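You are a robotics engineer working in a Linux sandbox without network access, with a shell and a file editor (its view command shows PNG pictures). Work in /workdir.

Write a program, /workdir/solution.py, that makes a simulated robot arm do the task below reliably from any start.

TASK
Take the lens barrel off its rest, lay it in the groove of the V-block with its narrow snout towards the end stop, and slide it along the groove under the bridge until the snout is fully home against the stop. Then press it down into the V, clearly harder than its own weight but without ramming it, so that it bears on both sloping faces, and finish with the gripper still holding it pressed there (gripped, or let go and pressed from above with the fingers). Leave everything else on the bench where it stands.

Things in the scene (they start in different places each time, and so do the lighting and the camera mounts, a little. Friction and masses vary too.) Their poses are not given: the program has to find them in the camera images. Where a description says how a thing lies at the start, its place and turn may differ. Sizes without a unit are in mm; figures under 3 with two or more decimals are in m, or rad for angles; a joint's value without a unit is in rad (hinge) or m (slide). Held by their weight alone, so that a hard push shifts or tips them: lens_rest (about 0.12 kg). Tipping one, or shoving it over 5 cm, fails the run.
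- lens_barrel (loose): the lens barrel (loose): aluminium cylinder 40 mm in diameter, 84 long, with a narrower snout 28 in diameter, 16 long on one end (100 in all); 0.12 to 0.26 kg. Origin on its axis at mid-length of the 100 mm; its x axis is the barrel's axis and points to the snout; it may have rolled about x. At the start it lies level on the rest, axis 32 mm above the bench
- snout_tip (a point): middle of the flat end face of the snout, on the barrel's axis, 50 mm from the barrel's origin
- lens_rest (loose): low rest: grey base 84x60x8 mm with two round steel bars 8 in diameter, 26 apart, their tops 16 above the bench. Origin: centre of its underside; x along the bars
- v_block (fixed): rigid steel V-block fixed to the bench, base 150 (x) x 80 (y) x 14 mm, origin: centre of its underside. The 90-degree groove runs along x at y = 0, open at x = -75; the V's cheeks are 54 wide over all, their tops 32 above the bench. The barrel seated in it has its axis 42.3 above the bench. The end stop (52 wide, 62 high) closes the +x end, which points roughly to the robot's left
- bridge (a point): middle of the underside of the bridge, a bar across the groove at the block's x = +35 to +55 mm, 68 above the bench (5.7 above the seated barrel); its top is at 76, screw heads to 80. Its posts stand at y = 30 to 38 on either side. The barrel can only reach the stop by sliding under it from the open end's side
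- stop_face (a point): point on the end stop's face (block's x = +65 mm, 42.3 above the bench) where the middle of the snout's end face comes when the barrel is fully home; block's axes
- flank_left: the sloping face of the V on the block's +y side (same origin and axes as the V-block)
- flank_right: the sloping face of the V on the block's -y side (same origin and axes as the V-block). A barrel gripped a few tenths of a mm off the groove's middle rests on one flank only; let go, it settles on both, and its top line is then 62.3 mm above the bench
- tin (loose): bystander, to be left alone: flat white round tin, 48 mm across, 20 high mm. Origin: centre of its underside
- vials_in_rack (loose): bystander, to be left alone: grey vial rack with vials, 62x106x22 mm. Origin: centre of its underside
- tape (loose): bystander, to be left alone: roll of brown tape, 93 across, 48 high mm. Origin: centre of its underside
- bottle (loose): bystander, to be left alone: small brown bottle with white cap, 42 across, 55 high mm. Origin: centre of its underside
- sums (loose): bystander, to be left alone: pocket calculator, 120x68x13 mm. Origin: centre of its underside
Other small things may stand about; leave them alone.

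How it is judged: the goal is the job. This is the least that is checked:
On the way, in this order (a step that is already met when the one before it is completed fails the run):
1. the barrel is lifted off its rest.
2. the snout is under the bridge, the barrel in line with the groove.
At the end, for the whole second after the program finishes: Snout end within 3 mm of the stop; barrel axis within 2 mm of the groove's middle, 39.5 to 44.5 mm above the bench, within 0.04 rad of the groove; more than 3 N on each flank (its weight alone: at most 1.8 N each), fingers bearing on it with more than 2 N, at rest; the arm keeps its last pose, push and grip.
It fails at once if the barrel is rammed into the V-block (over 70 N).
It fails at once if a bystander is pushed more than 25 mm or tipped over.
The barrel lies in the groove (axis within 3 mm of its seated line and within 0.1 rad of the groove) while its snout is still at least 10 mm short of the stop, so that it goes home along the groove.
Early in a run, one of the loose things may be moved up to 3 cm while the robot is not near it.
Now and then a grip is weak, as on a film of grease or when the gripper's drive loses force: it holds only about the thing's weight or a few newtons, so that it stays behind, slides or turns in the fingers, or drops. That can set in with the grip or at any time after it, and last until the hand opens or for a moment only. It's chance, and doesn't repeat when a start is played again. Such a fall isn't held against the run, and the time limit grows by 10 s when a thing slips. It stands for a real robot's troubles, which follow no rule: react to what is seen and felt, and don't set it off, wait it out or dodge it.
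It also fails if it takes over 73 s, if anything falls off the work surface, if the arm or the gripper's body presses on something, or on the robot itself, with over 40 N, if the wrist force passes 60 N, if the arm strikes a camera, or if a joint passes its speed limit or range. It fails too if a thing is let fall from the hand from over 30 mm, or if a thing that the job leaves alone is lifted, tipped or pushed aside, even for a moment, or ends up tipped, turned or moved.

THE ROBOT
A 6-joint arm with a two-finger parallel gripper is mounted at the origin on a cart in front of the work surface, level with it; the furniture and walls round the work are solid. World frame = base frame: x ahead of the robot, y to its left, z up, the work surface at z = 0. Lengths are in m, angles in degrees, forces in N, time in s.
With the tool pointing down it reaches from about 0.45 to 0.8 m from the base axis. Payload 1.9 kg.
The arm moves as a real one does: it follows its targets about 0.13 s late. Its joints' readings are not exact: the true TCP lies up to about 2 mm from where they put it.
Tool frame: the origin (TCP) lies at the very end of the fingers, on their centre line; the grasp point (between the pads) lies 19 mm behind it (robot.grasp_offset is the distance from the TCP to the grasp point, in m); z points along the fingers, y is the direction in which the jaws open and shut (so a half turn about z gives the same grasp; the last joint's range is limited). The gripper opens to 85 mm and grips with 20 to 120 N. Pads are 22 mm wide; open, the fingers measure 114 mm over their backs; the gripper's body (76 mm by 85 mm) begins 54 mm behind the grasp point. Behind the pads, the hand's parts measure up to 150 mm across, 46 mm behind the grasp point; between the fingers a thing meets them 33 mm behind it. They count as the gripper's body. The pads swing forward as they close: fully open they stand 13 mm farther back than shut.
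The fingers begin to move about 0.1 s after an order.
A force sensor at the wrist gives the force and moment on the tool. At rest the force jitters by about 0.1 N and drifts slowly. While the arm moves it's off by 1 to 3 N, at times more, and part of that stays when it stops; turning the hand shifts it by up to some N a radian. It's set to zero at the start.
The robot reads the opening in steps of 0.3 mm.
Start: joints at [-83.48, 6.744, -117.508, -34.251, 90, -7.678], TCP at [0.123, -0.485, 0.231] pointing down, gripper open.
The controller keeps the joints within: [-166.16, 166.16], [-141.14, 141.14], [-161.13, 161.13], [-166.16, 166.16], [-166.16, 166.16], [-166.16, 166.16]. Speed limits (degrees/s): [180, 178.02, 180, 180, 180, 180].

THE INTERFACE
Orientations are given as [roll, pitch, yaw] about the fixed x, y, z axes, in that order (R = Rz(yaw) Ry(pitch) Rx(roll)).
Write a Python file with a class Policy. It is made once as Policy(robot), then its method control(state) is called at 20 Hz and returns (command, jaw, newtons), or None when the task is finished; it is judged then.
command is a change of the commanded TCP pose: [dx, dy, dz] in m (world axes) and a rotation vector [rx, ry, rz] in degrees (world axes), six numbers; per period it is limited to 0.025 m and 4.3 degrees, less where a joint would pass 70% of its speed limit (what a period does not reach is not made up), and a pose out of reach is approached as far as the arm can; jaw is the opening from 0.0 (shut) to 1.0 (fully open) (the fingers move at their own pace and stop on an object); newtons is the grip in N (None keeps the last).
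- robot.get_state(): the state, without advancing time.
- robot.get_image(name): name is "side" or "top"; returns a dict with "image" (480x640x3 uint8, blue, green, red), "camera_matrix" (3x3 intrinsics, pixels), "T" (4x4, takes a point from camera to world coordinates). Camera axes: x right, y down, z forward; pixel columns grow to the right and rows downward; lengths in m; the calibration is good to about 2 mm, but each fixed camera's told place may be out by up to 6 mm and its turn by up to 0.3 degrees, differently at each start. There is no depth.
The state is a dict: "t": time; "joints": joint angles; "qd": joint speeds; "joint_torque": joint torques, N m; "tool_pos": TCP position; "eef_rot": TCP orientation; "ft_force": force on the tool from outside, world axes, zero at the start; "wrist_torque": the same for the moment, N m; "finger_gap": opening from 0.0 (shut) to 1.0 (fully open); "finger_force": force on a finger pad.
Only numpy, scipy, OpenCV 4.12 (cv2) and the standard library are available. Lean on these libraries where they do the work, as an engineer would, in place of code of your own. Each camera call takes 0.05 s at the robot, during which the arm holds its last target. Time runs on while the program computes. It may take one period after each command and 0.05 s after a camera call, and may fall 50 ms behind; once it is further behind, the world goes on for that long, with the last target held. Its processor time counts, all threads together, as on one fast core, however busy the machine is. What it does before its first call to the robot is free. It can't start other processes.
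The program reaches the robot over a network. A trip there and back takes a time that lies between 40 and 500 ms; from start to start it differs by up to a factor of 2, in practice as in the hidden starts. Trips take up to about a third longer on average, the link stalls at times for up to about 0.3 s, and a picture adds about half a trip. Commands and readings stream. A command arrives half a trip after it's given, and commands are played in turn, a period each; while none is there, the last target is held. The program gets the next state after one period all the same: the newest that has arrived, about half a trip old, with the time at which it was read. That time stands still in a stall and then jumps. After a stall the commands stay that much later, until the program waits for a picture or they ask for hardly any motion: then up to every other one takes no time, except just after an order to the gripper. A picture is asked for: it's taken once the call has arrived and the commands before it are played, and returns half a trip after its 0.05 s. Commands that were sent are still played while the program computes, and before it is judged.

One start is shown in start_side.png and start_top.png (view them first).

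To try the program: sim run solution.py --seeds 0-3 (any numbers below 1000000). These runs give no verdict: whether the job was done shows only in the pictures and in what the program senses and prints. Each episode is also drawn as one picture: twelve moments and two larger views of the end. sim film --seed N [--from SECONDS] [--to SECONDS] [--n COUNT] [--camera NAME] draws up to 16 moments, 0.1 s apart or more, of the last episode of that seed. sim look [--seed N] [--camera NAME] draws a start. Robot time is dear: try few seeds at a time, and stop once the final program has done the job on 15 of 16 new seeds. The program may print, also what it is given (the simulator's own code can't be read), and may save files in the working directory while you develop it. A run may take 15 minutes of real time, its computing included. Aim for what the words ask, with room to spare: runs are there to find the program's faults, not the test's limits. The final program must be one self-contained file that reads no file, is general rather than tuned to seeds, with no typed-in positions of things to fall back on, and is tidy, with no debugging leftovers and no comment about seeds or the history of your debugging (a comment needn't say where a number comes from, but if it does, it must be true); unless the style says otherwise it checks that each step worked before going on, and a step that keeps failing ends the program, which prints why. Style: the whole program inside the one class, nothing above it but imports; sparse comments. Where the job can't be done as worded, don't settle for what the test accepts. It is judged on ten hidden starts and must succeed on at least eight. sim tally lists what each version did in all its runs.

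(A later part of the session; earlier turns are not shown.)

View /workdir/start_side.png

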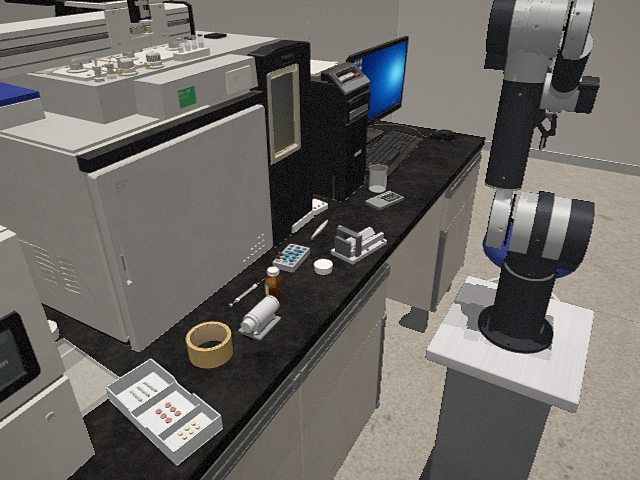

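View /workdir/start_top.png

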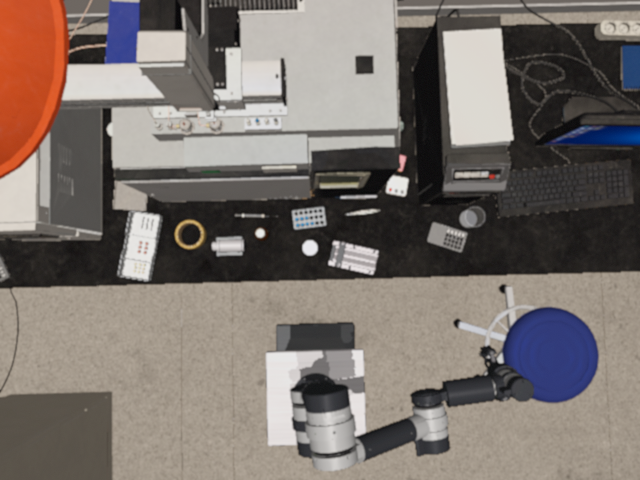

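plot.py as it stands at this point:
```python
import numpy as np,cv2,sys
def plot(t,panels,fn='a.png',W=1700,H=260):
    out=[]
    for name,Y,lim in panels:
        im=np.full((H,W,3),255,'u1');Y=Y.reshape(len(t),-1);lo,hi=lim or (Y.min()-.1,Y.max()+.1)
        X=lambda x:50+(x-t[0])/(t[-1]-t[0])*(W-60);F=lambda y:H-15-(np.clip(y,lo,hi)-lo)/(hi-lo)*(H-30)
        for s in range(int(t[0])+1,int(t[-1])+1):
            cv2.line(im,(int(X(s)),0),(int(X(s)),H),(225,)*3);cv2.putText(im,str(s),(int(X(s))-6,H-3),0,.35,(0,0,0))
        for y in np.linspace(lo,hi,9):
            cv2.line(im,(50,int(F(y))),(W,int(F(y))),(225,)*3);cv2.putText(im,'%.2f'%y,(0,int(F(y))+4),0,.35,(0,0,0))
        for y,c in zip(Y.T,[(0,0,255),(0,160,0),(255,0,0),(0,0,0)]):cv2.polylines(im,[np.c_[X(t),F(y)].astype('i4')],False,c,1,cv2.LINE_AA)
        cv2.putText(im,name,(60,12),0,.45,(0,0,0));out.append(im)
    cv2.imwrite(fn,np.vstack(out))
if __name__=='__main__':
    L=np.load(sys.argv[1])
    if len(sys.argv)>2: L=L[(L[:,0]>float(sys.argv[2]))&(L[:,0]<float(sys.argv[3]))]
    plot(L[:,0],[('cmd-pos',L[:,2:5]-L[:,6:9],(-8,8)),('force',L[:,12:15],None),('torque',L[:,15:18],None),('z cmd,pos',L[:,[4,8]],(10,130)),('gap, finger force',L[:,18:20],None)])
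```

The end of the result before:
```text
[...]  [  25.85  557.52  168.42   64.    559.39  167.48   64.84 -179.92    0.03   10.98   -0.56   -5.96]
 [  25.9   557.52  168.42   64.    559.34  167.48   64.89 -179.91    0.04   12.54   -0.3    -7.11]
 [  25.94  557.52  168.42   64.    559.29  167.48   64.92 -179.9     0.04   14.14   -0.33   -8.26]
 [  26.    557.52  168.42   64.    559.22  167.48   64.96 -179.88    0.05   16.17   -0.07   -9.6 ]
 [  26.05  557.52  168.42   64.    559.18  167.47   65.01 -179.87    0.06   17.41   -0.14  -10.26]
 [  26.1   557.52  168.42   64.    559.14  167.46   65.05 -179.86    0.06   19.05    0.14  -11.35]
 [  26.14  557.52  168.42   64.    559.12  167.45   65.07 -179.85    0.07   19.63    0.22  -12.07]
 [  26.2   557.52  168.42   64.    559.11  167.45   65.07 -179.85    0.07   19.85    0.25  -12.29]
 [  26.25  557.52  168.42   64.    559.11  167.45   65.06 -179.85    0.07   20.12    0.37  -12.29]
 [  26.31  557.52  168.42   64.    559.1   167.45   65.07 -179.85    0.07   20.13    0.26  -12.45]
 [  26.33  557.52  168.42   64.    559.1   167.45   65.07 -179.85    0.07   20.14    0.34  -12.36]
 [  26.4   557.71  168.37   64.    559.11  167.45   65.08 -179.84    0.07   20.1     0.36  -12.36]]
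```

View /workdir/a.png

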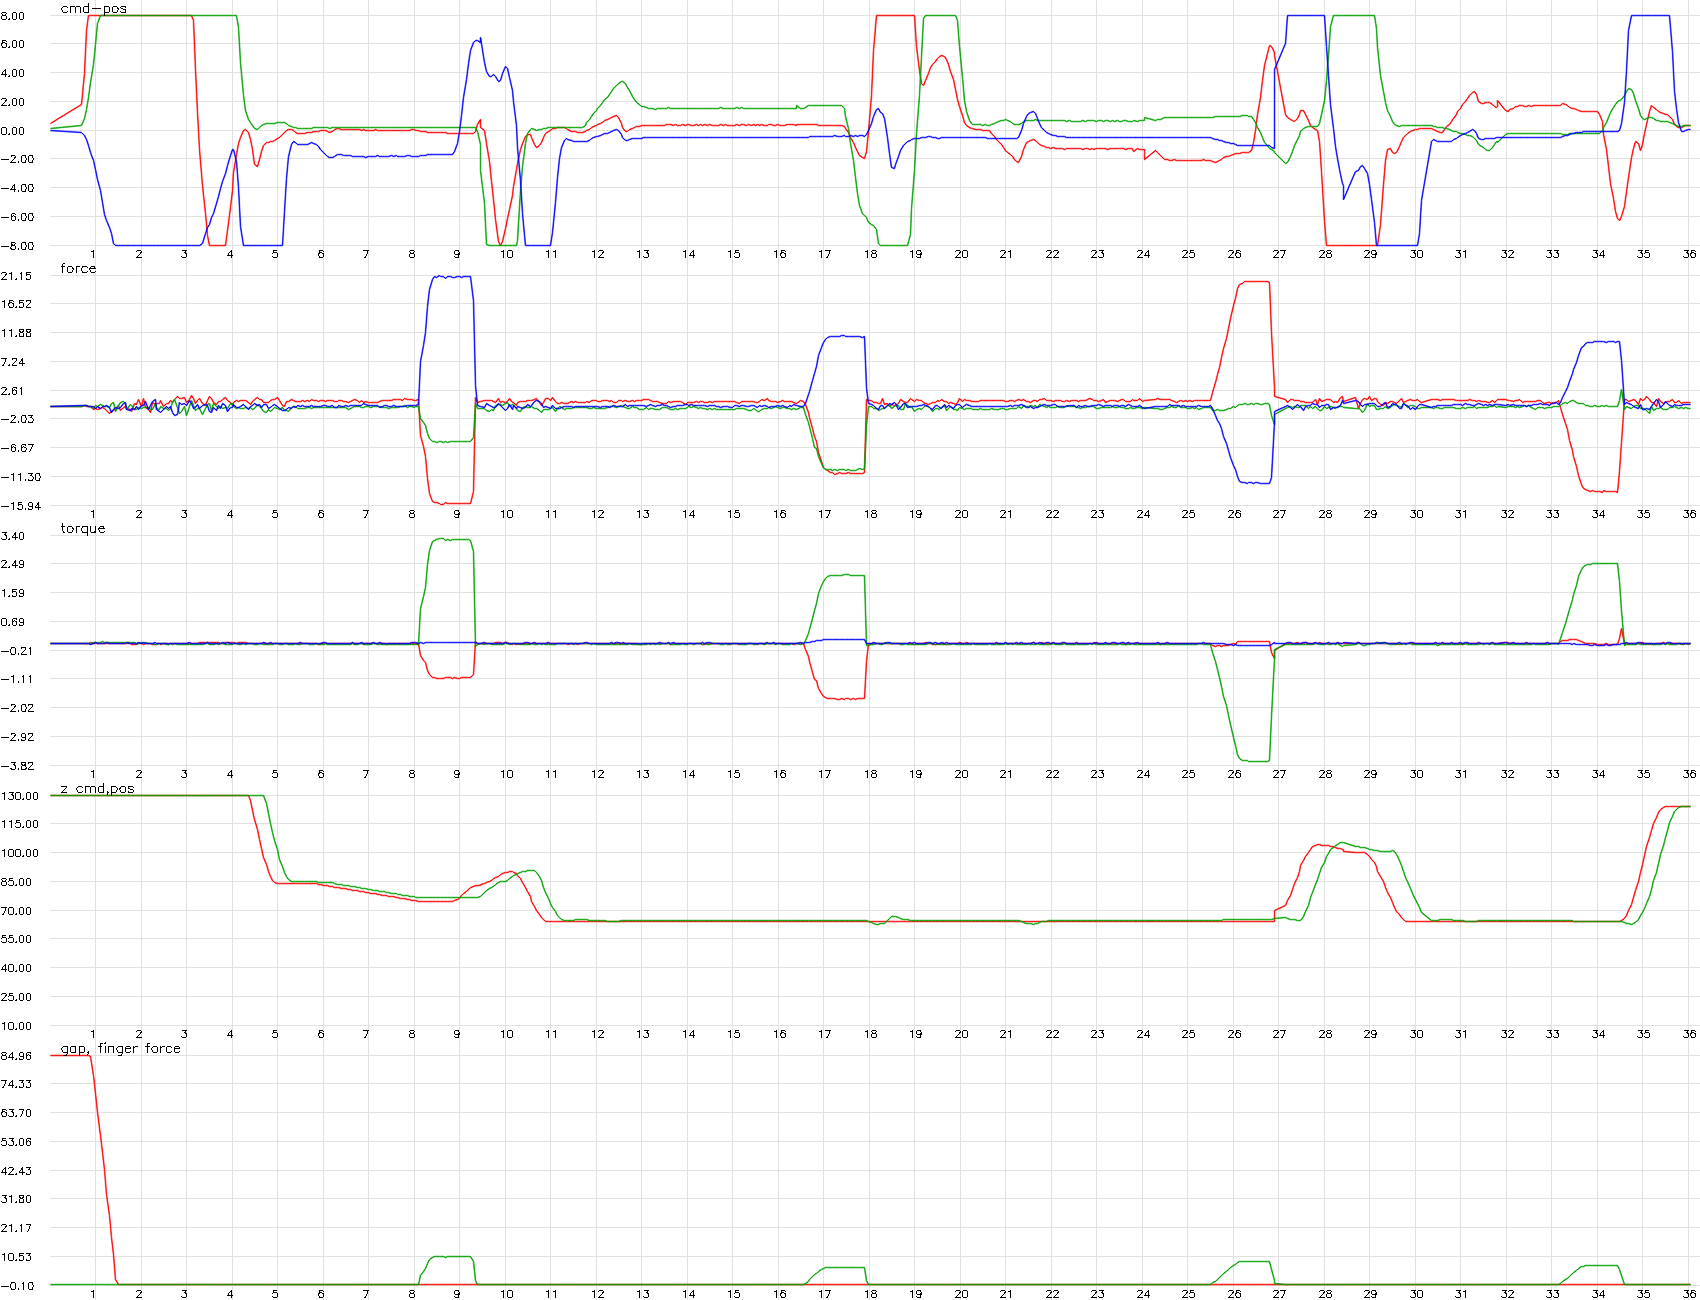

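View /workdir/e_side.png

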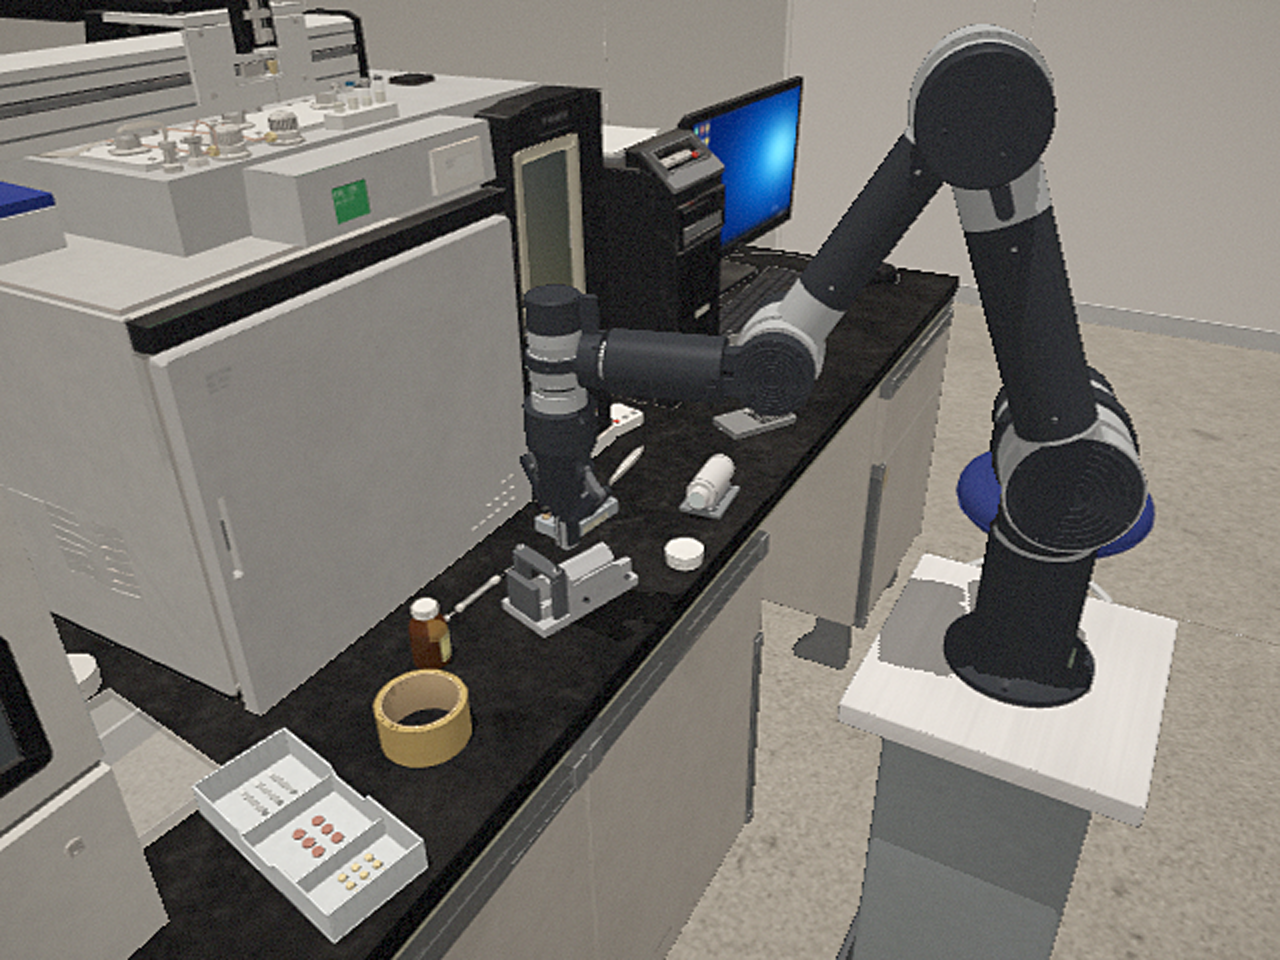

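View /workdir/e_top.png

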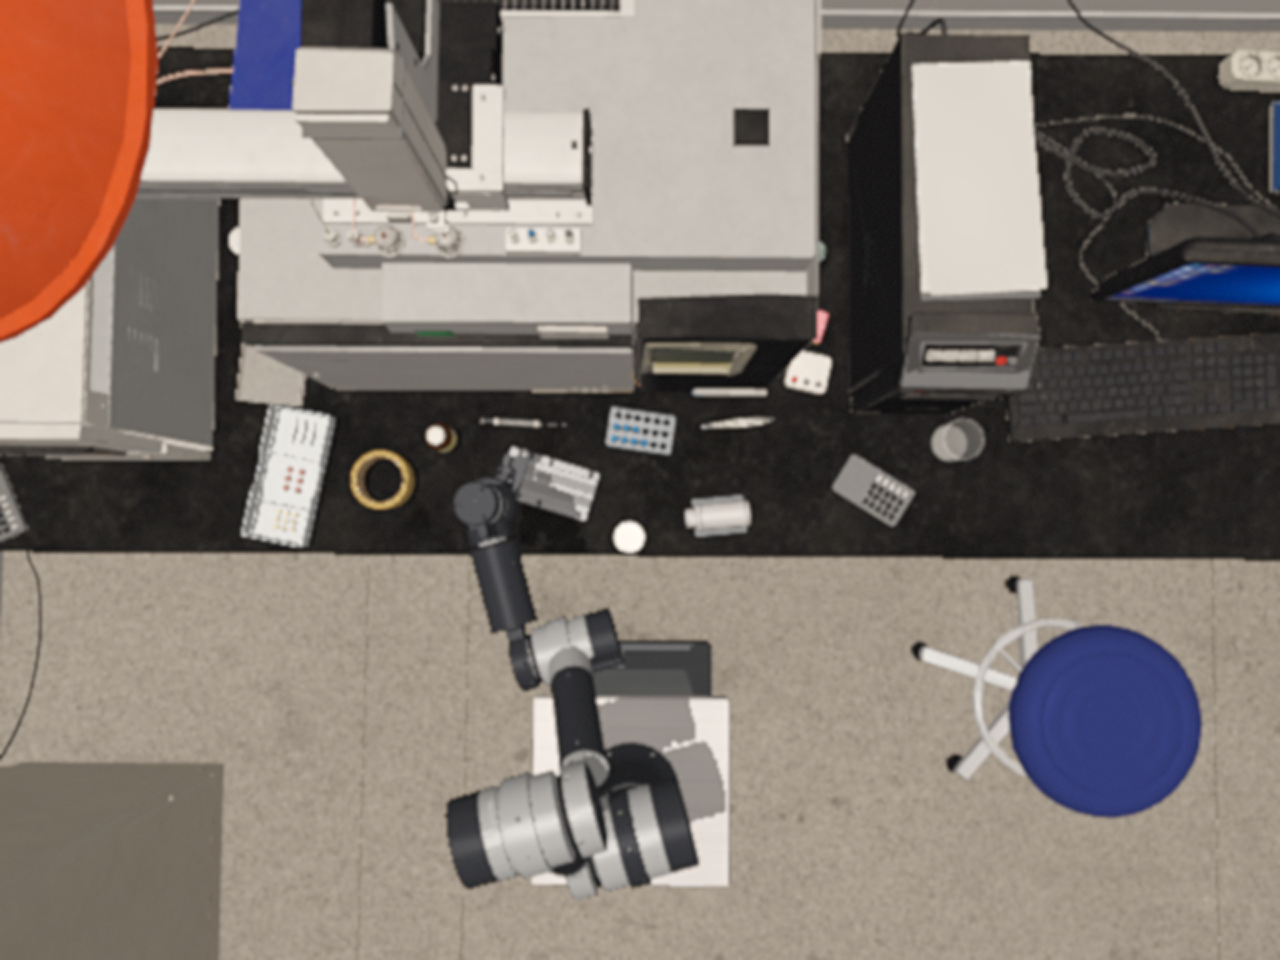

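```bash
cd /workdir; python3 -c "
import numpy as np
L=np.load('log.npy');a=np.radians(73.38);R=np.array([[np.cos(a),-np.sin(a)],[np.sin(a),np.cos(a)]])
for t in (2,3,4):
  M=L[L[:,1]==t];f=np.linalg.norm(M[:,12:15]-M[14,12:15],axis=1);i=np.argmax(f[15:]>3.5)+15;print((M[i,6:8]-[501.34,138.23])@R)
"
cat > solution.py <<'E'
from collections import deque

import cv2
import numpy as np
from scipy.optimize import least_squares
from scipy.spatial.transform import Rotation


class Policy:
    """Lays the lens barrel in the V-block, pushes it home and presses it down with the shut fingers.

    Units are mm, degrees, N and s. A pose is (x, y, z, yaw); the tool always points down.
    The steps are generators that yield one command per period.
    """

    DT = 0.05
    FULL_GAP, OPEN_GAP = 85.0, 64.0
    GRIP_FORCE, PRESS_FORCE = 50.0, 16.0
    PAD_HALF_WIDTH, SHUT_HALF_THICKNESS = 11.0, 14.0
    REST_Z, BENCH_Z, SEAT_Z = 32.0, 20.0, 42.3  # heights of the barrel's axis
    BALANCE_X = -4.0  # the barrel's centre of mass
    GRIP_DEPTH = 9.0  # TCP below the barrel's axis: the fingertips just clear the V's cheeks
    LAY_X, HOME_X = -26.0, 15.0  # the barrel's origin along the groove
    TRAVEL_Z = 108.0
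    # The arm's give in mm/N along (outward, sideways, up).
    COMPLIANCE = np.array([[0.16, 0, 0.13], [0, 0.2, 0], [0.13, 0, 0.19]])
    BARREL_LAYER = 2

    class Abort(Exception):
        """The job cannot go on."""

    class Retry(Exception):
        """A step did not work: look for the barrel again."""

    def __init__(self, robot):
        cv2.setNumThreads(1)
        self.robot = robot
        self.make_models()
        self.jaw = self.FULL_GAP
        self.carrying = False
        self.target = self.rest = None
        self.eye_error = {"top": np.zeros(3), "side": np.zeros(3)}
        self.forces = deque(maxlen=4)
        self.steps = self.job()

    def control(self, state):
        self.state = state
        self.pos = 1000 * np.asarray(state["tool_pos"])
        self.force = np.asarray(state["ft_force"])
        self.gap = self.FULL_GAP * state["finger_gap"]
        self.forces.append(self.force)
        if self.target is None:
            self.target = np.r_[self.pos, state["eef_rot"][2]]
        try:
            return next(self.steps), self.jaw / self.FULL_GAP, self.GRIP_FORCE
        except StopIteration:
            return None
        except self.Abort as why:
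            print(f"Stopped: {why}")
            return None

    # ---- the job ----

    def job(self):
        for attempt in range(5):
            try:
                if attempt:
                    yield from self.stand_clear()
                if not self.eye_error["top"].any():
                    yield from self.locate_block()
                barrel = self.find_barrel()
                if self.in_groove(barrel):
                    yield from self.straddle(barrel)
                else:
                    yield from self.pick(barrel)
                    yield from self.lay()
                yield from self.push_home()
                yield from self.press()
                return
            except self.Retry as why:
                print(f"Attempt {attempt + 1} failed at {self.state['t']:.1f} s: {why}")
        raise self.Abort("no attempt worked")

    def stand_clear(self):
        """Rise and swing back to the right, where the arm hides nothing from either camera."""
        yield from self.rise()
        bearing = min(np.arctan2(p[1], p[0]) for p in (self.target, self.block, self.rest) if p is not None) - 0.45
        bearing = max(bearing, -1.3)
        yield from self.travel(np.array([480 * np.cos(bearing), 480 * np.sin(bearing), 170, self.target[3]]))
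        yield from self.settle()

    def locate_block(self):
        """See the block, then touch its bridge on two sides; the difference calibrates the cameras."""
        views = self.look()
        seen = self.find_block(views)
        self.block = seen["top"].copy()
        self.hand_turn = self.choose_turn(self.block)
        self.jaw = 0.0
        face, flank, margin, z = 35 - self.PAD_HALF_WIDTH, 38 + self.SHUT_HALF_THICKNESS, 19, 66
        yield from self.travel(self.at_block(face - margin, 0, 150))
        for axis, sign, path in ((0, 1, [(face - margin, 0)]),
                                 (1, -1, [(face - 8, 0), (face - 8, flank + margin), (45, flank + margin)])):
            for x, y in path:
                yield from self.move(self.at_block(x, y, z))
            along = sign * self.turn(self.block[3])[:, axis]
            expected = self.target[:3] + margin * along
            contact = yield from self.feel(along, [(2 * margin + 4, 8)], 3.5)
            if contact is None:
                raise self.Retry("the fingers did not find the bridge")
            self.block[:3] += along * (along @ (contact - expected))
        for name, view in views.items():
            error, ray = (seen[name] - self.block)[:3], self.block[:3] - view["eye"]
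            self.eye_error[name] = error - ray * (ray @ error) / (ray @ ray)
        yield from self.move(self.at_block(45, flank + 7, z + 2))
        yield from self.rise()

    def straddle(self, barrel):
        """Bring the open fingers down on both sides of the barrel's centre of mass."""
        self.jaw = self.OPEN_GAP
        self.hand_turn = self.choose_turn(barrel, self.block)
        grasp = self.tool_pose(barrel, self.BALANCE_X, 0, -self.GRIP_DEPTH)
        yield from self.travel(np.r_[grasp[:2], self.TRAVEL_Z, grasp[3]])
        if self.has_moved(barrel):
            raise self.Retry("the barrel has moved")
        yield from self.move(grasp, speed=110)
        yield from self.settle()

    def pick(self, barrel):
        yield from self.straddle(barrel)
        for _ in range(3):
            yield from self.set_jaw(0)
            if abs(self.gap - 40) < 2.5 and self.state["finger_force"] > 0.4 * self.GRIP_FORCE:
                break
            print(f"Poor grip ({self.gap:.1f} mm, {self.state['finger_force']:.1f} N)")
            yield from self.set_jaw(self.OPEN_GAP)
        else:
            raise self.Retry("no firm grip on the barrel")
        self.carrying = True
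        yield from self.rise()

    def lay(self):
        x, seat = self.LAY_X + self.BALANCE_X, self.SEAT_Z - self.GRIP_DEPTH
        yield from self.travel(self.at_block(x, 0, self.TRAVEL_Z))
        yield from self.settle()
        yield from self.move(self.at_block(x, 0, seat + 10), speed=90)
        contact = yield from self.feel(np.array([0, 0, -1.0]), [(6, 7), (10, 4)], 3.5)
        if contact is None:
            raise self.Abort("the barrel did not meet the groove")
        self.carrying = False
        yield from self.set_jaw(self.OPEN_GAP)

    def push_home(self):
        """Draw the open fingers back past the barrel, shut them, and push its rear face."""
        x = self.in_block(self.target)[0] - self.BALANCE_X - 50 - self.PAD_HALF_WIDTH
        home, z = self.HOME_X - 50 - self.PAD_HALF_WIDTH, 41
        for _ in range(3):
            x -= 9
            yield from self.move(self.at_block(x, 0, z), speed=150)
            yield from self.settle()
            yield from self.set_jaw(0)
            if self.gap < 3:
                break
            yield from self.set_jaw(self.OPEN_GAP)
        else:
            raise self.Retry("the fingers cannot shut behind the barrel")
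        along = self.turn(self.block[3])[:, 0]
        contact = yield from self.feel(along, [(home - x - 2, 12), (9, 4)], 7)
        yield from self.move(self.target - np.r_[6 * along, 0])
        if contact is None:
            raise self.Retry("nothing was pushed against the stop")
        short = home - self.in_block(contact)[0]
        if abs(short) > 1.5:
            raise self.Retry(f"the barrel stuck {short:.1f} mm short of the stop")
        print(f"Barrel against the stop, {short:+.1f} mm from where it was expected")

    def press(self):
        """Press on the barrel's top line, steering out the side force so that both flanks bear alike."""
        x, top = self.HOME_X - 8, self.SEAT_Z + 20
        yield from self.move(np.r_[self.target[:2], top + 10, self.target[3]])
        yield from self.move(self.at_block(x, 0, top + 10), speed=150)
        yield from self.move(self.at_block(x, 0, top + 5))
        yield from self.settle()
        yield from self.wait(0.3)
        zero = np.mean(self.forces, 0)
        contact = yield from self.feel(np.array([0, 0, -1.0]), [(10, 3)], 2.5)
        if contact is None or abs(contact[2] - top) > 3:
            raise self.Retry("the barrel is not seated in the groove")
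        axes, arm = self.turn(self.block[3]), self.turn(self.state["joints"][0])
        wanted, steady = axes @ [-1.5, 0, self.PRESS_FORCE], 0
        for _ in range(int(7 / self.DT)):
            error = self.force - zero - wanted
            steady = steady + 1 if np.linalg.norm(error) < 2.5 else 0
            if steady > 0.8 / self.DT:
                _, side, down = (self.force - zero) @ axes
                print(f"Done: pressing with {down:.1f} N, {side:+.1f} N across the groove")
                return
            if np.linalg.norm(self.pos - contact) > 4:
                break
            gain = 0.06 if steady < 4 else 0
            yield self.step(self.target + np.r_[gain * arm @ self.COMPLIANCE @ arm.T @ error, 0])
        raise self.Retry("the press did not become steady")

    # ---- poses ----

    @staticmethod
    def turn(yaw):
        return Rotation.from_euler("z", yaw, degrees=True).as_matrix()

    @staticmethod
    def wrap(angle):
        return (angle + 180) % 360 - 180

    @staticmethod
    def base_angle(point):
        """The first joint's angle with the TCP at the point; the TCP lies 66 mm beside the arm's plane."""
        return np.degrees(np.arctan2(point[1], point[0]) - np.arcsin(66 / np.hypot(*point[:2])))

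    def choose_turn(self, *poses):
        """Of the two equivalent hand turns, the first that keeps the last joint in range at all poses."""
        wrist = {t: max(abs(self.wrap(p[3] + t - self.base_angle(p))) for p in poses) for t in (180, 0)}
        return 180 if wrist[180] < 152 else min(wrist, key=wrist.get)

    def tool_pose(self, frame, x, y, z):
        point = frame[:3] + self.turn(frame[3]) @ [x, y, z]
        base = self.base_angle(point)
        return np.r_[point, base + self.wrap(frame[3] + self.hand_turn - base)]

    def at_block(self, x, y, z):
        return self.tool_pose(self.block, x, y, z)

    def in_block(self, point):
        return (point[:3] - self.block[:3]) @ self.turn(self.block[3])

    def in_groove(self, barrel):
        return barrel[2] == self.SEAT_Z and abs(self.wrap(barrel[3] - self.block[3])) < 5

    # ---- motion ----

    def step(self, pose):
        if self.carrying and self.gap < 35:
            self.carrying = False
            self.jaw = self.OPEN_GAP
            raise self.Retry("the barrel slipped out of the fingers")
        change, self.target = pose - self.target, pose
        return np.r_[change[:3] / 1000, 0, 0, change[3]]

    def wait(self, seconds):
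        for _ in range(round(seconds / self.DT)):
            yield self.step(self.target)

    def ramp(self, length, angle, speed):
        seconds = max(np.pi / 2 * length / speed, np.pi / 2 * abs(angle) / 70, np.sqrt(length / 200), 0.2)
        n = int(np.ceil(seconds / self.DT))
        return (1 - np.cos(np.pi * np.arange(1, n + 1) / n)) / 2

    def move(self, pose, speed=250):
        start = self.target
        for s in self.ramp(np.linalg.norm((pose - start)[:3]), pose[3] - start[3], speed):
            yield self.step(start + s * (pose - start))

    def rise(self):
        yield from self.move(np.r_[self.target[:2], max(self.target[2], self.TRAVEL_Z), self.target[3]], speed=140)

    def travel(self, pose):
        """Move on an arc about the base."""
        a, b = (np.r_[np.hypot(*p[:2]), np.arctan2(p[1], p[0]), p[2:]] for p in (self.target, pose))
        length = np.linalg.norm((b - a)[:3] * [1, max(a[0], b[0]), 1])
        for s in self.ramp(length, b[3] - a[3], 380):
            radius, bearing, z, yaw = a + s * (b - a)
            yield self.step(np.array([radius * np.cos(bearing), radius * np.sin(bearing), z, yaw]))

    def settle(self):
        for _ in range(int(3 / self.DT)):
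            if np.linalg.norm(self.target[:3] - self.pos) < 2 and np.abs(self.state["qd"]).max() < 0.8:
                return
            yield self.step(self.target)
        raise self.Abort("the arm did not reach its target")

    def set_jaw(self, gap):
        """Order an opening and wait until the fingers have reached it or stopped on something."""
        self.jaw, start, last, since = gap, self.gap, self.gap, self.state["t"]
        for _ in range(int(2.5 / self.DT)):
            yield self.step(self.target)
            if abs(self.gap - last) > 0.5:
                last, since = self.gap, self.state["t"]
            if abs(self.gap - gap) < 2 or (abs(self.gap - start) > 3 and self.state["t"] - since > 0.25):
                return

    def feel(self, direction, stages, threshold):
        """Advance through (distance, speed) stages until a force is felt; returns that place, or None."""
        yield from self.settle()
        zero, along = np.mean(self.forces, 0), np.r_[direction, 0]
        for distance, speed in stages:
            for _ in range(int((3 * distance / speed + 2) / self.DT)):
                lead = (self.target[:3] - self.pos) @ direction
                if np.linalg.norm(self.force - zero) > threshold:
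                    contact = self.pos
                    yield self.step(self.target - (lead - 0.5) * along)
                    return contact
                if distance <= 0:
                    break
                # Bounding the target's lead over the last reading bounds the force when the link is slow.
                advance = speed * self.DT * (1 if lead < 1.5 + 0.3 * speed else 0.15)
                distance -= advance
                yield self.step(self.target + advance * along)
        return None

    # ---- finding things ----

    def find_block(self, views):
        """The block's pose according to each camera."""
        def scene(p):
            return self.placed(self.block_model, np.insert(p, 2, 0))

        for guess in self.candidates(views["top"], 16, [(-75, 75, 40, 1), (35, 55, 38, 0.5), (65, 75, 26, 0.5)],
                                     range(10, 180, 10), 4):
            top, top_error = self.fit([views["top"]], scene, guess)
            side, _ = self.fit([views["side"]], scene, top)
            side, side_error = self.fit([views["side"]], scene, side)
            if top_error + side_error < 0.6 and abs(top[2] - side[2]) < 2.5 and np.linalg.norm(top - side) < 40:
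                top[2] = (top[2] + side[2]) / 2
                return {"top": np.insert(top, 2, 0), "side": np.insert(side, 2, 0)}
        raise self.Abort("the V-block is not to be seen")

    def find_barrel(self):
        views = self.last_views = self.look()
        def scene(p):
            return self.placed(self.barrel_model, np.r_[p[:2], 32, p[2]]) + self.placed(self.rest_model, np.r_[p[:2] + self.turn(p[2])[:2, 0] * p[3], 0, p[2]])
        g = self.candidates(views["top"], 25, [(-42, 42, 30, 0.7), (-50, 34, 20, 1), (34, 50, 14, 1)], range(0, 180, 10), 1)[0]
        p, e = self.fit([views["top"]], scene, [*g, 0])
        if e > 0.2: raise self.Abort("no barrel")
        self.rest = np.r_[p[:2] + self.turn(p[2])[:2, 0] * p[3], 0, p[2]]
        return np.r_[p[:2], 32, p[2]]

    def has_moved(self, barrel):
        """Whether the barrel has shifted in the side picture since it was found."""
        before, now = self.last_views["side"], self.view("side")
        (u, v), (w, h), _, _ = self.window(before, self.placed(self.barrel_model, barrel))
        area = cv2.getRectSubPix(now["grey"], (w + 50, h + 50), (u + (w - 1) / 2, v + (h - 1) / 2))
        match = cv2.matchTemplate(area, before["grey"][v:v + h, u:u + w], cv2.TM_CCOEFF_NORMED)
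        return match.max() > match[24:27, 24:27].max() + 0.05

    # ---- pictures ----

    def view(self, name):
        shot = self.robot.get_image(name)
        grey = cv2.cvtColor(shot["image"], cv2.COLOR_BGR2GRAY).astype(np.float32)
        if name == "side":  # make it as soft as the top camera's picture
            grey = cv2.GaussianBlur(grey, (0, 0), 1)
        T = np.asarray(shot["T"])
        return {"grey": grey, "K": np.asarray(shot["camera_matrix"]), "R": T[:3, :3],
                "eye": 1000 * T[:3, 3] - self.eye_error[name]}

    def look(self):
        return {name: self.view(name) for name in ("top", "side")}

    @staticmethod
    def project(view, points):
        q = (points - view["eye"]) @ view["R"] @ view["K"].T
        return q[..., :2] / q[..., 2:]

    def sample(self, view, grid):
        return cv2.remap(view["grey"], self.project(view, grid).astype(np.float32), None, cv2.INTER_LINEAR)

    def candidates(self, view, height, patches, yaws, count):
        """Best places (x, y, yaw) within reach for a pattern of (x0, x1, half width, shade) on a dark ground."""
        grid = np.moveaxis(np.mgrid[280:800:3.0, -660:660:3.0, height:height + 1], 0, -1)[:, :, 0]
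        image = self.sample(view, grid)
        r = int(max(np.hypot(p[1], p[2]) for p in patches) / 3) + 5
        X, Y = np.mgrid[-r:r + 1, -r:r + 1] * 3.0
        scores = []
        for a in np.radians(yaws):
            x, y = X * np.cos(a) + Y * np.sin(a), np.abs(Y * np.cos(a) - X * np.sin(a))
            pattern = np.zeros(X.shape, np.float32)
            for x0, x1, half, shade in patches:
                pattern[(x > x0) & (x < x1) & (y < half)] = shade
            weight = (cv2.dilate(pattern, np.ones((7, 7), np.uint8)) > 0).astype(np.float32)
            weight /= weight.sum()
            pattern -= (pattern * weight).sum()
            variance = cv2.filter2D(image ** 2, -1, weight) - cv2.filter2D(image, -1, weight) ** 2
            norm = np.sqrt((variance + 200) * (pattern ** 2 * weight).sum())
            scores.append(cv2.filter2D(image, -1, pattern * weight) / norm)
        best, which, found = np.max(scores, 0), np.argmax(scores, 0), []
        for _ in range(count):
            _, _, _, (j, i) = cv2.minMaxLoc(best)
            found.append(np.r_[grid[i, j, :2], yaws[which[i, j]]])
            cv2.circle(best, (j, i), 15, -1, -1)
        return found

    # ---- models: lists of convex solids, each (drawing layer, its two end outlines) ----

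    @staticmethod
    def prism(layer, x0, x1, section):
        return layer, np.array([[(x, y, z) for y, z in section] for x in (x0, x1)], float)

    def box(self, layer, x0, x1, y0, y1, z0, z1):
        return self.prism(layer, x0, x1, [(y0, z0), (y1, z0), (y1, z1), (y0, z1)])

    def rod(self, layer, x0, x1, y, z, radius, sides):
        a = np.linspace(0, 2 * np.pi, sides, endpoint=False)
        return self.prism(layer, x0, x1, np.c_[y + radius * np.cos(a), z + radius * np.sin(a)])

    def make_models(self):
        self.barrel_model = [self.rod(self.BARREL_LAYER, -50, 34, 0, 0, 20, 16),
                             self.rod(self.BARREL_LAYER, 34, 50, 0, 0, 14, 12)]
        self.rest_model = [self.box(0, -42, 42, -30, 30, 0, 8)]
        self.block_model = [self.box(0, -75, 75, -40, 40, 0, 14), self.box(4, 65, 75, -26, 26, 14, 62),
                            self.box(5, 35, 55, -38, 38, 68, 76)]
        for s in (-1, 1):
            self.rest_model.append(self.rod(1, -40, 40, 13 * s, 12, 4, 6))
            self.block_model.append(self.prism(1, -75, 65, [(0, 14), (27 * s, 14), (27 * s, 32), (18 * s, 32)]))
            self.block_model.append(self.box(3, 35, 55, 30 * s, 38 * s, 14, 68))

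    def placed(self, model, pose):
        R = self.turn(pose[3])
        return [(layer, ends @ R.T + pose[:3]) for layer, ends in model]

    def render(self, view, solids, corner, size):
        """Each pixel's cover by the bench (channel 0) and by each visible face; also (layer, normal) per face."""
        k, (w, h) = 4, size
        labels, drawn = np.zeros((h * k, w * k), np.uint8), [(-1, 0, 0, 1)]
        for layer, ends in sorted(solids, key=lambda s: (s[0], -np.linalg.norm(s[1].mean((0, 1)) - view["eye"]))):
            following = np.roll(ends, -1, 1)
            for faces in (ends, np.stack([ends[0], following[0], following[1], ends[1]], 1)):
                normals = np.cross(faces[:, 1] - faces[:, 0], faces[:, 2] - faces[:, 0])
                normals *= (normals * (faces[:, 0] - ends.mean((0, 1)))).sum(1, keepdims=True)
                normals /= np.linalg.norm(normals, axis=1, keepdims=True)
                facing = (normals * (view["eye"] - faces[:, 0])).sum(1) > 0
                outlines = (self.project(view, faces[facing]) - corner + 0.5) * k - 0.5
                for outline, normal in zip(outlines, normals[facing]):
                    cv2.fillConvexPoly(labels, np.rint(outline * 16).astype(np.int32), len(drawn), shift=4)
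                    drawn.append((layer, *normal))
        cell = (np.arange(h * k) // k * w)[:, None] + np.arange(w * k) // k
        cover = np.bincount((cell * len(drawn) + labels).ravel(), minlength=w * h * len(drawn))
        return cv2.GaussianBlur(cover.reshape(h, w, -1).astype(np.float32) / k ** 2, (0, 0), 1), np.array(drawn)

    def window(self, view, solids):
        """Corner and size of the solids' part of the picture, the mask of their surroundings, and its pixels."""
        uv = self.project(view, np.vstack([ends.reshape(-1, 3) for _, ends in solids]))
        limit = np.array(view["grey"].shape[::-1])
        lo = np.clip(uv.min(0).astype(int) - 6, 0, limit - 8)
        hi = np.clip(uv.max(0).astype(int) + 8, lo + 8, limit)
        inside = self.render(view, solids, lo, hi - lo)[0][..., 0] < 0.5
        mask = cv2.dilate(inside.astype(np.uint8), np.ones((7, 7), np.uint8)) >= inside.max()
        return lo, hi - lo, mask, view["grey"][lo[1]:hi[1], lo[0]:hi[0]][mask]

    def mismatch(self, view, solids, window):
        """Picture minus model. Flat faces take any brightness; the barrel's varies smoothly with its normal."""
        corner, size, mask, seen = window
        cover, faces = self.render(view, solids, corner, size)
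        barrel = faces[:, 0] == self.BARREL_LAYER
        basis = np.c_[np.eye(len(faces))[:, ~barrel], barrel[:, None] * np.c_[barrel, faces[:, 1:]]]
        A = cover[mask] @ basis
        shade = seen.mean() + basis @ np.linalg.solve(A.T @ A + 0.05 * np.eye(A.shape[1]), A.T @ (seen - seen.mean()))
        shade[1:] = np.maximum(shade[1:], 0.3 * np.percentile(seen, 90))
        return (seen - cover[mask] @ shade) / (seen.std() + 1)

    def fit(self, views, scene, start):
        """Fit the parameters of scene(p); returns them and the share of the contrast left unexplained."""
        start = np.array(start, float)
        windows = [self.window(view, scene(start)) for view in views]

        def residual(change):
            solids = scene(start + change)
            return np.concatenate([self.mismatch(v, solids, w) for v, w in zip(views, windows)])

        def slope(change):
            return np.array([residual(change + e) - residual(change - e) for e in 0.75 * np.eye(len(start))]).T / 1.5

        result = least_squares(residual, 0 * start, slope, loss="soft_l1", f_scale=0.25, x_scale=6.0,
                               max_nfev=10, ftol=2e-3)
        return start + result.x, np.abs(result.fun).mean()
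E
cat > hook.py <<'E'


import pickle
_Base = Policy
class _Rob:
    def __init__(s, r, p): s.r=r; s.p=p
    def get_image(s, n):
        d=s.r.get_image(n); p=s.p
        if not p.shots: p.id='%06d'%int(abs(d['T'][0,3])*1e6); print('id',p.id)
        p.shots.append(dict(name=n,shot=d,t=p.state['t'],eye={k:v.copy() for k,v in p.eye_error.items()},block=getattr(p,'block',None),rest=p.rest))
        return d
class Policy(_Base):
    def __init__(s, robot):
        np.set_printoptions(precision=2,suppress=True,linewidth=200)
        s.shots=[]; s.log=[]; super().__init__(_Rob(robot,s))
    def control(s, st):
        r=super().control(st)
        s.log.append(np.r_[st['t'],s.carrying,s.target,s.pos,st['eef_rot'],s.force,st['wrist_torque'],s.gap,st['finger_force'],st['joints']])
        if r is None or len(s.log)%100==0: np.save('/workdir/data/log%s.npy'%s.id,np.array(s.log))
        if len(s.shots)!=getattr(s,'n',0): s.n=len(s.shots); pickle.dump(s.shots,open('/workdir/data/r%s.pkl'%s.id,'wb'))
        return r
    def find_block(s,v):
        r=super().find_block(v); print('block',r); return r
    def find_barrel(s):
        r=super().find_barrel(); print('%.1f barrel'%s.state['t'],r,'eye',s.eye_error); return r
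    def feel(s,*a,**k):
        c=yield from super().feel(*a,**k); print('%.1f feel'%s.state['t'],None if c is None else s.in_block(c)); return c
    def set_jaw(s,g):
        f=s.force; yield from super().set_jaw(g)
        if g==0 and s.gap>5: print('%.1f grip %.1f %.1f'%(s.state['t'],s.gap,s.state['finger_force']),s.force-f)
E
cat solution.py hook.py > dev.py; sim run dev.py --seeds 0-1
```

```text
[23.02239356 -0.11663355]
[ 44.71166847 -47.55286242]
[44.79054172 56.16023133]
seed 0: ran (40.22 s, 0.7 s of it while the program computed)
  peaks (forces smoothed over 0.04 s; joint_speed as a share of its limit): {'wrist_N': 20.14, 'joint_speed': 0.37}
  printed:
    id 427945
    block {'top': array([501.34, 138.23,   0.  ,  73.19]), 'side': array([489.8 , 150.48,   0.  ,  72.99])}
    8.2 feel [23.05 -0.14 66.45]
    12.1 feel [44.86 56.15 66.3 ]
    12.7 barrel [ 445.86 -136.13   32.     95.39] eye {'top': array([ 4.24, -0.3 ,  0.14]), 'side': array([-2.11,  4.53, -6.68])}
    17.7 grip 38.2 50.0 [-1.33  0.    1.78]
    24.0 feel [-30.19  -0.07  34.09]
    32.3 feel [-45.94  -0.15  41.48]
    Barrel against the stop, -0.1 mm from where it was expected
    36.7 feel [ 6.99 -0.07 62.6 ]
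    Done: pressing with 15.7 N, +1.4 N across the groove
seed 1: ran (39.73 s, 0.62 s of it while the program computed)
  peaks (forces smoothed over 0.04 s; joint_speed as a share of its limit): {'wrist_N': 29.33, 'joint_speed': 0.34}
  printed:
    id 427722
    block {'top': array([ 518.69, -282.52,    0.  ,  105.16]), 'side': array([ 521.13, -295.31,    0.  ,  105.28])}
    5.8 feel [14.83  0.07 66.56]
    10.5 feel [44.79 50.2  66.39]
    11.2 barrel [460.06 136.23  32.    80.07] eye {'top': array([-4.06,  8.16, -1.44]), 'side': array([-2.76, -2.12,  1.39])}
    16.5 grip 38.2 50.3 [-0.83 -0.65  1.27]
    23.8 feel [-30.29  -0.09  34.01]
    31.3 feel [-46.01   0.44  42.03]
    Barrel against the stop, +0.0 mm from where it was expected
    35.6 feel [ 6.74 -0.03 62.69]
    Done: pressing with 15.0 N, +1.4 N across the groove
seed 0 drawn, picture: /workdir/pics/film_8_0.png
seed 1 drawn, picture: /workdir/pics/film_8_1.png
2 run
```

View /workdir/pics/film_8_1.png

```bash
cd /workdir; python3 plot.py data/log427722.npy
```

View /workdir/a.png

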